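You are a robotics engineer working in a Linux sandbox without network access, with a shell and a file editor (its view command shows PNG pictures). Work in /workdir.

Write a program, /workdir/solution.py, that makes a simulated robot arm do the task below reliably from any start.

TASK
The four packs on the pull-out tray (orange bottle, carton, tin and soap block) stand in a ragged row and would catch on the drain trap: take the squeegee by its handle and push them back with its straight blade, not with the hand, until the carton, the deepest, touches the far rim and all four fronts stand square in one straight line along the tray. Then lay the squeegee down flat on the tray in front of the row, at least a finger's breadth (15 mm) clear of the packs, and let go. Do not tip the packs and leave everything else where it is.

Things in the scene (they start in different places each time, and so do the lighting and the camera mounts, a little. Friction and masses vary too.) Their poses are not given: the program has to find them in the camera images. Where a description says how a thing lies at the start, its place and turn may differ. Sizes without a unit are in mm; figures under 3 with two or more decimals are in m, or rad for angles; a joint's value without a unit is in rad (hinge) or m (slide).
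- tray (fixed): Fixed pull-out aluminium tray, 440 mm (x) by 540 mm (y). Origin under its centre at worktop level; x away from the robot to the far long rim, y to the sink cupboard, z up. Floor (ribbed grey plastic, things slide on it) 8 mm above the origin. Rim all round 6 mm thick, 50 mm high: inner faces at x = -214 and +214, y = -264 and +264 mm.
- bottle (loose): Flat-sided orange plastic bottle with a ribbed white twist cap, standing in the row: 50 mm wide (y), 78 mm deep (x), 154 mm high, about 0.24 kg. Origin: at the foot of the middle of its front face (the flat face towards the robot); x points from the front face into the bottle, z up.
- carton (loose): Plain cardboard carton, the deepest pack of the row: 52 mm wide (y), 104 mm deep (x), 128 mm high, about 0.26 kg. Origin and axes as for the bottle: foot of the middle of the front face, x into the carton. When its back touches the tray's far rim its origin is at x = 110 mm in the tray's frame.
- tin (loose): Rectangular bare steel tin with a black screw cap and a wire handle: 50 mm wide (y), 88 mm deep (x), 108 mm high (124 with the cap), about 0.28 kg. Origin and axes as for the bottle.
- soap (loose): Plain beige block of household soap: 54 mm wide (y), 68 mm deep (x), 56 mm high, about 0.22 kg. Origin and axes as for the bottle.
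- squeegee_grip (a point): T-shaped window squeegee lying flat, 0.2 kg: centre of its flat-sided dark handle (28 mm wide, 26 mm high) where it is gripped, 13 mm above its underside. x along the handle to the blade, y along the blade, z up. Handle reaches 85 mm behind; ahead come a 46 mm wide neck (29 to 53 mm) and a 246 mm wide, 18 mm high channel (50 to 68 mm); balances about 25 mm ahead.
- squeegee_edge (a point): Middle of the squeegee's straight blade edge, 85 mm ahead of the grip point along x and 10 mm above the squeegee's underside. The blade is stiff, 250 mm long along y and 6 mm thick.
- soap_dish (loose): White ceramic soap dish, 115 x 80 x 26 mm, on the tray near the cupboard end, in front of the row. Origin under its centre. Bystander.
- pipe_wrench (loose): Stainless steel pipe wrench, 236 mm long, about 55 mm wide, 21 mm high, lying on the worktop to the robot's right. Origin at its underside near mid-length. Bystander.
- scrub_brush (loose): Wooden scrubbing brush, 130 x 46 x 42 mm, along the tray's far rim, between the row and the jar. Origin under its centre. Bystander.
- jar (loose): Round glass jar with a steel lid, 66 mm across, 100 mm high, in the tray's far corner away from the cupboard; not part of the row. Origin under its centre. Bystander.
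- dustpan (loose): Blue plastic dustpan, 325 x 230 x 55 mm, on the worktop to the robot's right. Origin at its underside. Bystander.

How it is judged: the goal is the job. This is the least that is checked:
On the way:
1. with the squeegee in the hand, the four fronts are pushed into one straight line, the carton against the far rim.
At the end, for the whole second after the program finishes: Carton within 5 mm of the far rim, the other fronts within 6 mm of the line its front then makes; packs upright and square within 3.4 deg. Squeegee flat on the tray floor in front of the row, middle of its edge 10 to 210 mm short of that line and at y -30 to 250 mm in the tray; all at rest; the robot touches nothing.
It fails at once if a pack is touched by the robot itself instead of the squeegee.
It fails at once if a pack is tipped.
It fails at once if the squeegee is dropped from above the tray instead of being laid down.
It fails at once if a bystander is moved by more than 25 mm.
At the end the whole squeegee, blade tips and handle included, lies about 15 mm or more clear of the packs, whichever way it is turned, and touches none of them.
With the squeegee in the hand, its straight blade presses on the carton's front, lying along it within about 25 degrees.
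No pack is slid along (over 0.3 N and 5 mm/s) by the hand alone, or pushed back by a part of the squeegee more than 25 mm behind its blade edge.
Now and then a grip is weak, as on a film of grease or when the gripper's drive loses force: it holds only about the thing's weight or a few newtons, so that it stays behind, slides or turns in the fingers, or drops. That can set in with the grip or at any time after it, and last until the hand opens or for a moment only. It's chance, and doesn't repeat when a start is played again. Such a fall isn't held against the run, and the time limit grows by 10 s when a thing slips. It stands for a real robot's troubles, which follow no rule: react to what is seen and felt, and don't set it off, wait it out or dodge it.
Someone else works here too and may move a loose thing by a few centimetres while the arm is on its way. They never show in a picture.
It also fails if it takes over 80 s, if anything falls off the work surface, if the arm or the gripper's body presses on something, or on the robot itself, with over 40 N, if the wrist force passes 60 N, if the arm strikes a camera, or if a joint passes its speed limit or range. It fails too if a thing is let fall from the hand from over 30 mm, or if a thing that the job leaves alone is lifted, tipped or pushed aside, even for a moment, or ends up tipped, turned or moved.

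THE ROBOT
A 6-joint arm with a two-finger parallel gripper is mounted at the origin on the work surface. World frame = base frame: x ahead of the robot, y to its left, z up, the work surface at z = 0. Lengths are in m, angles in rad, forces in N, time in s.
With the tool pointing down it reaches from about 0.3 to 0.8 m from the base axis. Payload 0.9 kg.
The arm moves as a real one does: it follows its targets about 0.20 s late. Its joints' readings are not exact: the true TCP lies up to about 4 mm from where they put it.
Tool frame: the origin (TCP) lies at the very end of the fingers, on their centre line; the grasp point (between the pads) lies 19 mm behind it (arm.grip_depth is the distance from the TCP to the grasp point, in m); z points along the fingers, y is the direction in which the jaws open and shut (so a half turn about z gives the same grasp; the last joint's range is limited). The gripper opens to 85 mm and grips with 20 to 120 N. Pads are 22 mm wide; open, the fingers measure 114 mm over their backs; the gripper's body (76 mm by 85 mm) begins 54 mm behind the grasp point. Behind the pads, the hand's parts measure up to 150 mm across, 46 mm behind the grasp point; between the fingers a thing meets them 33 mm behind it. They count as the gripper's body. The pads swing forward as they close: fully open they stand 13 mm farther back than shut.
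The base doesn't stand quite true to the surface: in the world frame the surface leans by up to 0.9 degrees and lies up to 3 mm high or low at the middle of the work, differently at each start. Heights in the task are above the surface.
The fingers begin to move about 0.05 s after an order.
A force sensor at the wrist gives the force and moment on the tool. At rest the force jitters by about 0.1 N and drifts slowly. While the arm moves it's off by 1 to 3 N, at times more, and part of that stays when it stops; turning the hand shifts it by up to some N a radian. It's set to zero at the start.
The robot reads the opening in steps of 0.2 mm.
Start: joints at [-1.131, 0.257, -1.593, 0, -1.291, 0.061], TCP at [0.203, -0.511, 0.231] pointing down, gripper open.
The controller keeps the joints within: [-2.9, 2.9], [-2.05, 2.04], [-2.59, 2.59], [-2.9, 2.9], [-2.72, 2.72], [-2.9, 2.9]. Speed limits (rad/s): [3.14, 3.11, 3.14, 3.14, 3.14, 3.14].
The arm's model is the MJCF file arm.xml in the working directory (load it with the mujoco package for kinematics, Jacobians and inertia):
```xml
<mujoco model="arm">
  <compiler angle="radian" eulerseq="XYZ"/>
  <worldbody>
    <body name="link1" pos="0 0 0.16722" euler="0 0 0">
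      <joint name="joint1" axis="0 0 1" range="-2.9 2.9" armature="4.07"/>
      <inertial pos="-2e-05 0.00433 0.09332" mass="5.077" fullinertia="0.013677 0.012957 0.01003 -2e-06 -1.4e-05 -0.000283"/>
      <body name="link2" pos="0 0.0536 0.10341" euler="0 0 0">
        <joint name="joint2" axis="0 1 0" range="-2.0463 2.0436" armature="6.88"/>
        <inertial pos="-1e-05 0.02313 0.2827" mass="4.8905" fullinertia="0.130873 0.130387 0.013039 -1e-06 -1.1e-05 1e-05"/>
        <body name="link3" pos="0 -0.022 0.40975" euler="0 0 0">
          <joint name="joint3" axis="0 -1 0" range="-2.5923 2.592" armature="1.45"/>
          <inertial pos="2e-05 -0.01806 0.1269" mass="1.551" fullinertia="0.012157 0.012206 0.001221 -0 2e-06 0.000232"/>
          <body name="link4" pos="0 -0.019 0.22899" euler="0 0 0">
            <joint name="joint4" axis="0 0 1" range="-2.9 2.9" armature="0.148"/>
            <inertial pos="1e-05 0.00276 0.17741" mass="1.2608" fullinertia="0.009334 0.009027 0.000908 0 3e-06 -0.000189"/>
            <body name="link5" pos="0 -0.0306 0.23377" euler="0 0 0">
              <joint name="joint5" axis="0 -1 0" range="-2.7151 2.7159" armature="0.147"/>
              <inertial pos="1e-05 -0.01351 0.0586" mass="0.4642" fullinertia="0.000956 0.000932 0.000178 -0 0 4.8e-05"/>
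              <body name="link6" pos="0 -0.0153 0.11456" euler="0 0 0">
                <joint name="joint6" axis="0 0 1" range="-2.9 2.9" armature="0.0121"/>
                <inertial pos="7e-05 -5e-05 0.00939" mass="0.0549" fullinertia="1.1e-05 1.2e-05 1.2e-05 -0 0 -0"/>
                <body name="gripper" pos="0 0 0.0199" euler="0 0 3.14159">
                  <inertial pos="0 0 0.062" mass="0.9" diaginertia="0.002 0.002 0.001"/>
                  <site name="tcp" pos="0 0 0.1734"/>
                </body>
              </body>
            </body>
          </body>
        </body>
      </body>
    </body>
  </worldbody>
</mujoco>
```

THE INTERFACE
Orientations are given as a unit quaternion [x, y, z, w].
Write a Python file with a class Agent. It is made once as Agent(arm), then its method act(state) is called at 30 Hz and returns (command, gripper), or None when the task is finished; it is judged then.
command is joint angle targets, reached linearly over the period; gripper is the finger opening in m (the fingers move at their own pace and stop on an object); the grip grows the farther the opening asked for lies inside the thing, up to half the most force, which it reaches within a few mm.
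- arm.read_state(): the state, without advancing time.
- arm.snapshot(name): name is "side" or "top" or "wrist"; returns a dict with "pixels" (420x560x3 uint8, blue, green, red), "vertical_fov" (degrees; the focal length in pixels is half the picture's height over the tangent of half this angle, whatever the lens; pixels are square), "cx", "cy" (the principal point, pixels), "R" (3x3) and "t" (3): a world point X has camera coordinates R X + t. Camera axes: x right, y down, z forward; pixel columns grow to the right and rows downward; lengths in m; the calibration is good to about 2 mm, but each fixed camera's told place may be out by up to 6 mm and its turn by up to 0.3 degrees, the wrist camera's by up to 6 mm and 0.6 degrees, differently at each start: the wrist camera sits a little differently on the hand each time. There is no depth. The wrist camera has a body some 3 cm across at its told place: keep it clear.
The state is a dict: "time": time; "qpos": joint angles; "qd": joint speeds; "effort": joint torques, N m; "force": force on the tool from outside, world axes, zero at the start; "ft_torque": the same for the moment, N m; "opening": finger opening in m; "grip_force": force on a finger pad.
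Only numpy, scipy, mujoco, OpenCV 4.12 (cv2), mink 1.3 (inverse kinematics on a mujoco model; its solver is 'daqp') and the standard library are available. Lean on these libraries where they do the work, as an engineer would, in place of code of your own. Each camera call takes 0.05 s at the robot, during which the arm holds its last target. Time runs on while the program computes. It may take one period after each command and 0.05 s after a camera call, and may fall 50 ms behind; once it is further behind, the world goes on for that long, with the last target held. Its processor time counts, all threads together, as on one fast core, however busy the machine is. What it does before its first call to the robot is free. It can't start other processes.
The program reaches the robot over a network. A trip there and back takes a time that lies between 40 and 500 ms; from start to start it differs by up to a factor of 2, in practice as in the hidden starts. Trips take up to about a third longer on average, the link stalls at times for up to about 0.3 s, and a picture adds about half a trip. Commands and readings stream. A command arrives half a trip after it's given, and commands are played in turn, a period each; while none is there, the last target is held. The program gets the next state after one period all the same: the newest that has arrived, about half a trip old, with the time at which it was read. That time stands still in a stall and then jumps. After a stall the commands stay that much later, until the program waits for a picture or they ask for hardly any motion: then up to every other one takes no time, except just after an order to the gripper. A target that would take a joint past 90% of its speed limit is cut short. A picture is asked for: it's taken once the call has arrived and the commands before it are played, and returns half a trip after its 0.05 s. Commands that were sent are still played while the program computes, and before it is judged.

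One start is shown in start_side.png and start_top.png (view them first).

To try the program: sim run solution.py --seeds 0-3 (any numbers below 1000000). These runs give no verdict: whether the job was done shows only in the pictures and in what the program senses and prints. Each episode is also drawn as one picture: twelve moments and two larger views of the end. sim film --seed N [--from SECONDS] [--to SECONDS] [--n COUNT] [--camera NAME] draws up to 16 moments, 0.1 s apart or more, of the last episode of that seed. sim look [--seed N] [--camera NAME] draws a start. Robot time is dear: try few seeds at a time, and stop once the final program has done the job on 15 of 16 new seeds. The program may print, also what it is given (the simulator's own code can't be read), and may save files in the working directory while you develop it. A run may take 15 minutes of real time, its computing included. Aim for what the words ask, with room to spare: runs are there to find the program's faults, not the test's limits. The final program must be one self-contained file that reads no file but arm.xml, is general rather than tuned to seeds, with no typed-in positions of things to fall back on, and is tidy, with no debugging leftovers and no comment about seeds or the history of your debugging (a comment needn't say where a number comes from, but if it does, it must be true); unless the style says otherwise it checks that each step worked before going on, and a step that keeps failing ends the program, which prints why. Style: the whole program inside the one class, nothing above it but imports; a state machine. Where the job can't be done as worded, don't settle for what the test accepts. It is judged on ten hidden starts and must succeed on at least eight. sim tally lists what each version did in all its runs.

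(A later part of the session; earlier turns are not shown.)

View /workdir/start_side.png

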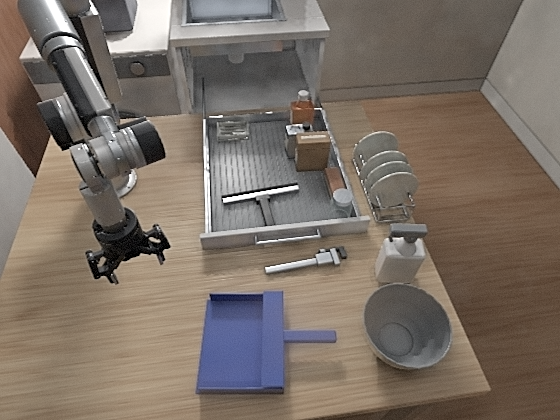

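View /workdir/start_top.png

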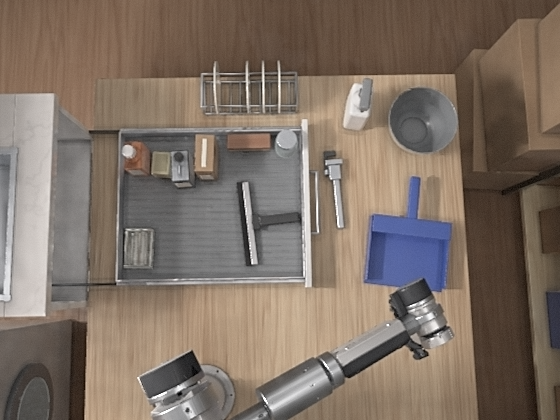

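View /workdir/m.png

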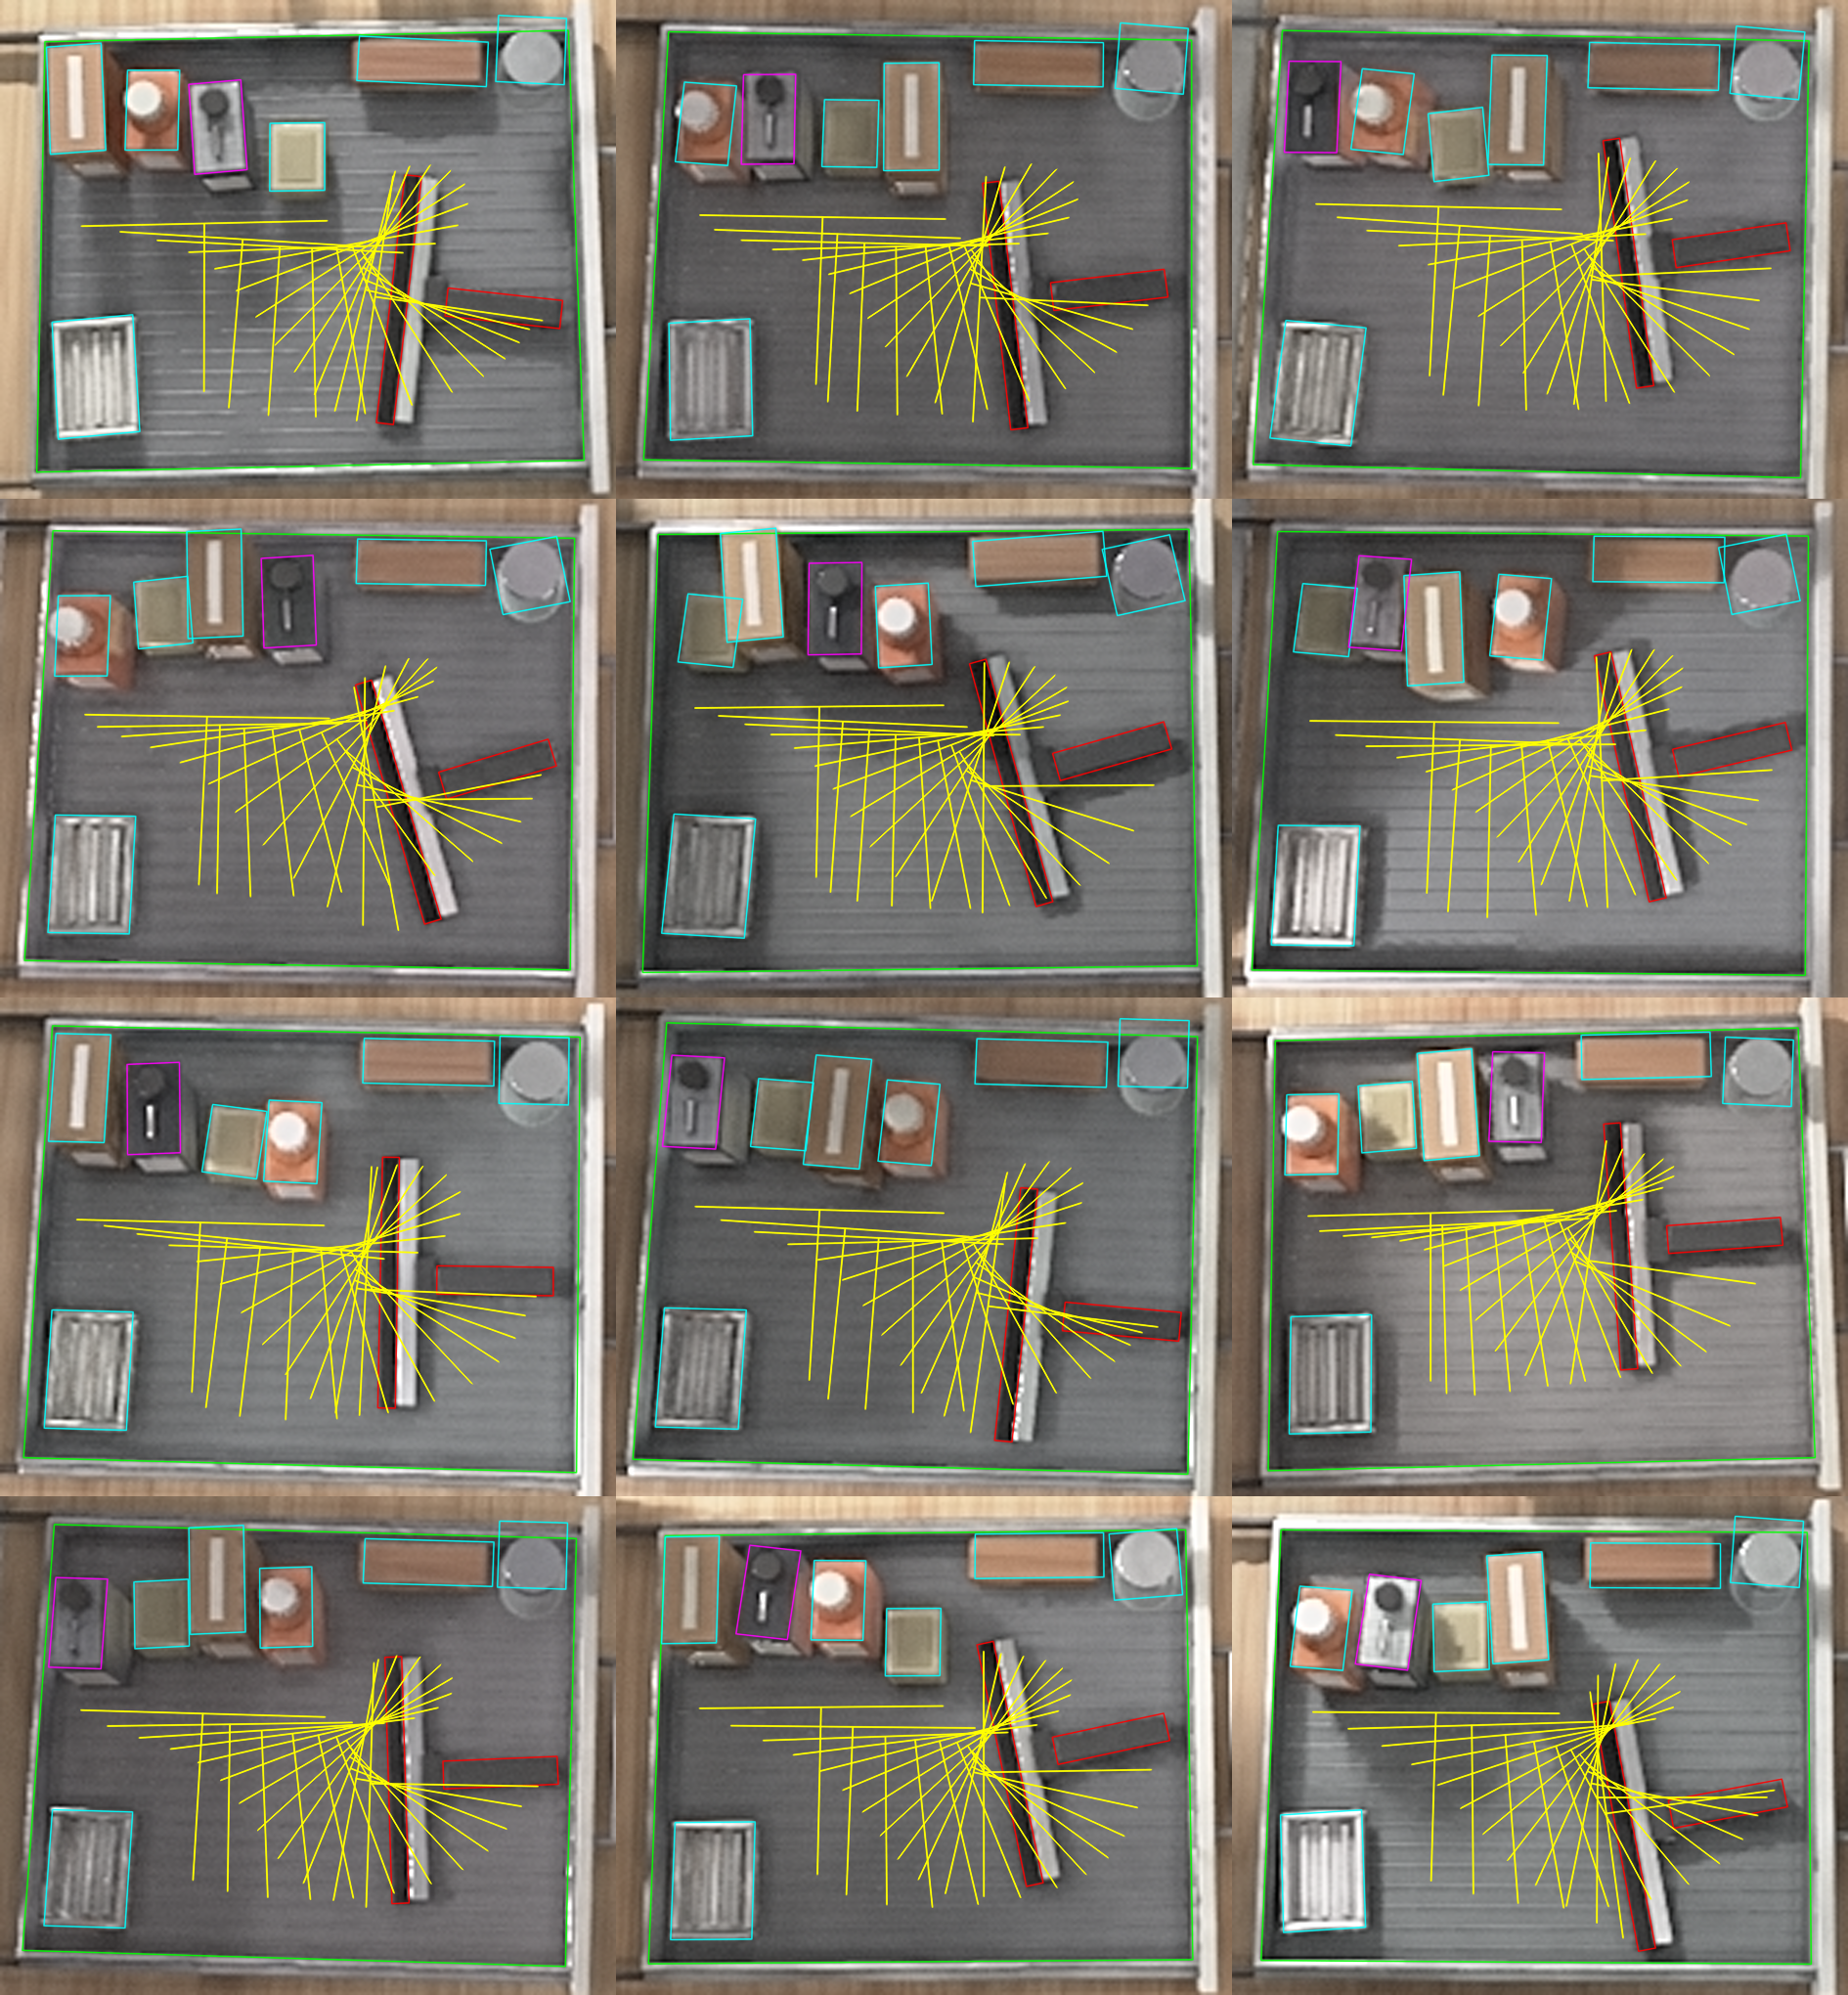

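```bash
cd /workdir; mkdir -p logs; cat > tail.py <<'E'


import pickle, time, traceback
Base = Agent
class Agent(Base):
    def __init__(s, arm):
        super().__init__(arm); s.log=[]; s.tr=[]; s.prev=None; s.U=np.array([1e3,1e3,1e3,57.3,57.3,57.3]); s.su=[]
        np.set_printoptions(precision=1,suppress=True,linewidth=200)
    def C(s,p): return None if p is None else s.coordinates(p)*s.U
    def make_view(s,shot,cam):
        s.log.append(dict(shot,name=cam,tag=s.state,state=s.sensed,tray=s.tray,top=s.tray_from_top,fix=s.lens_fix,mount=s.mount,things=dict(s.things),sq=s.squeegee,held=s.held,seated=s.seated_grip)); return super().make_view(shot,cam)
    def fit(s,*a,**k):
        r=super().fit(*a,**k); s.su.append(round(float(r[1]),2)); s.lastfit=r[0]; return r
    def calibrate_wrist(s,v):
        r=super().calibrate_wrist(v); print('  cal',s.C(s.lens_fix),s.C(s.tray_from_top)[:4],s.C(s.tray)[:4],s.su[-3:]); return r
    def find_squeegee(s,v,near=None):
        r=super().find_squeegee(v,near); print('  sq',s.state,s.C(s.lastfit)[:4],s.su[-1]); return r
    def squeegee_in_hand(s,**k):
        ref=s.seated_grip; r=super().squeegee_in_hand(**k); d=s.blade_shift(s.lastfit,ref)*1e3
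        if d>1 or r is None or s.su[-1]<.6: print('  hand',s.state,'%.1f'%d,s.su[-1],round(s.sensed['opening'],4),round(s.sensed['grip_force']))
        return r
    def sight_blade(s,v):
        r=super().sight_blade(v); print('  blade',r,s.C(s.held)[:4],s.su[-1]); return r
    def row_fault(s,*a):
        r=super().row_fault(*a); print('  row',r,*[n[0]+str(s.C(s.things[n])[[0,1,3]]) for n in s.PACKS]); return r
    def creep(s,*a,**k):
        r=yield from super().creep(*a,**k); print('  creep',r,s.C(s.hand()@s.held)[:4],'%.1f'%s.sensed['time']); return r
    def act(s,st):
        try: r=super().act(st)
        except Exception: traceback.print_exc(); r=None
        s.tr.append(dict(st,tag=s.state,q=s.joints.copy(),jaws=s.jaws))
        if r is None:
            print(' '.join('%s@%.1f'%(b['tag'],b['time']) for a,b in zip(s.tr,s.tr[1:]) if a['tag']!=b['tag']))
            f='logs/%d_%03d.pkl'%(time.time(),int(abs(s.tray_from_top[1,3])*1e5)%1000); pickle.dump((s.log,s.tr),open(f,'wb')); print(f)
        return r
E
cat solution.py tail.py > dev.py; sim run dev.py --seeds 4-6
```

```text
seed 4: stopped at 80.00 s: out of time (80.0 s, 3.82 s of it while the program computed)
  peaks (forces smoothed over 0.04 s; joint_speed as a share of its limit): {'wrist_N': 26.27, 'joint_speed': 0.53}
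  printed:
      sq survey [ -27.8 -163.4   -0.1  107.8] 1.0
      cal [ 0.9 -1.4  3.8 -0.2  0.1  0. ] [467.7   7.7   2.9  -0.3] [467.6   7.8   7.    0. ] [0.99, 0.6, 0.72]
      sq approach [ -27.1 -160.1    0.6  107.6] 1.0
      sq inspect [ -28.3 -160.9    2.2  107.1] 1.0
      blade True [-7.8  0.3 -5.7  0.1] 1.0
      hand push 0.5 0.54 0.0266 59
      creep True [ 25.7 107.4  14.2  -0. ] 23.0
      row None b[107.3 205.2   1.1] c[110.6  76.4   0.3] s[109.9 138.6   2.5] t[110.    8.6  -0. ]
      creep True [-20.  107.4   1.4   0. ] 28.5
      sq confirm [-20.4 109.2  -2.5  -0. ] 1.0
      row bottle out of line b[107.3 206.6   0. ] c[113.   77.    0.1] s[110.4 139.2   1.3] t[111.1   9.8   0.4]
    32.3 s: row not straight: bottle out of line; going to inspect
      sq inspect [-19.4 107.2  -1.    0.1] 1.0
      hand carry 0.1 0.5 0.0266 59
      blade True [-7.7 -1.  -5.7  0.2] 0.98
      hand push 0.4 0.57 0.0266 59
      creep True [ 25.8 106.8  11.    0. ] 44.8
      row None b[107.6 205.2   1.1] c[110.6  76.5   0.2] s[110.2 138.6   2.2] t[110.    8.6  -0.1]
      hand check_row 0.3 0.44 0.0266 59
      creep True [-20.  106.8  -1.1   0. ] 50.2
      sq confirm [-19.4 110.2  -2.7  -0.3] 1.0
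      row bottle out of line b[107.5 206.8  -0.2] c[113.   77.1   0.1] s[110.6 139.4   0.9] t[111.2  10.1   0.2]
    54.2 s: row not straight: bottle out of line; going to inspect
      sq inspect [-18.7 108.   -1.   -0.1] 1.0
      hand lift 0.1 0.49 0.0266 59
      hand carry 0.0 0.4 0.0266 59
      blade True [-7.7 -1.  -5.7  0.3] 1.0
      hand push 0.2 0.54 0.0266 59
      creep True [ 25.9 106.9  11.    0. ] 66.1
      row None b[107.6 205.    0.9] c[110.5  76.4   0.3] s[110.2 138.6   2.3] t[110.    8.6  -0. ]
      hand check_row 0.1 0.41 0.0266 59
      creep True [-20.  106.9  -1.    0. ] 71.5
      sq confirm [-19.7 110.   -2.7  -0.1] 1.0
      row bottle out of line b[107.4 206.6  -0. ] c[113.1  77.    0.2] s[110.7 139.6  -0.1] t[111.   10.    0.3]
    75.6 s: row not straight: bottle out of line; going to inspect
      sq inspect [-18.8 108.1  -1.   -0.2] 1.0
seed 5: ran (34.12 s, 2.6 s of it while the program computed)
  peaks (forces smoothed over 0.04 s; joint_speed as a share of its limit): {'wrist_N': 17.94, 'joint_speed': 0.61}
  printed:
      sq survey [ -12.6 -158.2    0.1  105.3] 1.0
      cal [ 2.7 -4.1  0.6  0.3 -0.1 -0. ] [461.8 -15.2   5.3  -0.3] [460.9 -13.7   5.   -0. ] [0.92, 0.52, 0.78]
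      sq approach [ -12.2 -155.6   -0.9  105.3] 0.97
      sq inspect [ -13.  -156.5    0.9  105. ] 1.0
    15.9 s: load on the hand changed on the way; going to carry
      hand carry 0.5 0.47 0.0266 59
      blade True [-5.1  1.7 -6.7  0.3] 1.0
      hand push 0.2 0.55 0.0266 59
      creep True [ 25.8 108.2  12.9  -0. ] 24.0
      row None b[110.5   5.6  -0.1] c[110.  144.2  -0.1] s[110.9 206.7  -0.2] t[109.6  75.3   0.1]
      hand check_row 0.4 0.5 0.0266 59
      creep True [-20.  108.2   4.7   0. ] 28.3
      sq confirm [-22.  108.2  -0.2  -0. ] 1.0
      row None b[110.5   4.7  -0.4] c[111.3 142.7   0.3] s[110.8 205.    0.2] t[110.6  73.8   0.4]
    done: row in line, squeegee 44 mm clear of it
    approach@0.0 inspect@4.3 grasp@6.6 lift@9.2 carry@10.4 push@17.3 seat@21.2 check_row@24.0 lay_down@25.2 confirm@29.5 done@31.9
    logs/1799221813_518.pkl
seed 6: ran (35.59 s, 2.17 s of it while the program computed)
  peaks (forces smoothed over 0.04 s; joint_speed as a share of its limit): {'wrist_N': 22.29, 'joint_speed': 0.66}
  printed:
      sq survey [  -5.  -163.7    0.8  104. ] 1.0
      cal [ 2.3  2.2 -4.8 -0.1  0.   0. ] [447.5  29.4   5.5   0.2] [446.3  32.1   7.    0.1] [0.98, 0.8, 0.88]
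      sq approach [  -4.5 -159.7    0.6  103.8] 1.0
      sq inspect [  -5.5 -160.3    2.   103.5] 1.0
      hand carry 0.1 0.59 0.0266 59
      blade True [-8.2  0.8 -5.5  0.3] 1.0
      hand push 0.1 0.45 0.0266 59
      creep True [ 25.9 109.7  14.   -0. ] 24.5
      row None b[109.1   8.5  -0.6] c[111.3  79.2  -0. ] s[111.2 208.4   0.2] t[112.2 142.9   0.3]
      hand check_row 0.1 0.51 0.0266 59
      creep True [-20.  109.7   3.4   0. ] 29.8
      sq confirm [-20.4 109.8   3.4  -0.2] 0.69
      row None b[107.8  11.2   0.8] c[112.8  78.4   0.3] s[110.2 207.8  -0.3] t[111.3 141.8  -0.1]
    done: row in line, squeegee 41 mm clear of it
    approach@0.0 inspect@4.2 grasp@6.6 lift@9.2 carry@10.5 push@16.7 seat@21.5 check_row@24.5 lay_down@25.7 confirm@31.0 done@33.3
    logs/1799221815_944.pkl
seed 4 drawn, picture: /workdir/pics/film_6_4.png
seed 5 drawn, picture: /workdir/pics/film_6_5.png
seed 6 drawn, picture: /workdir/pics/film_6_6.png
3 run
```

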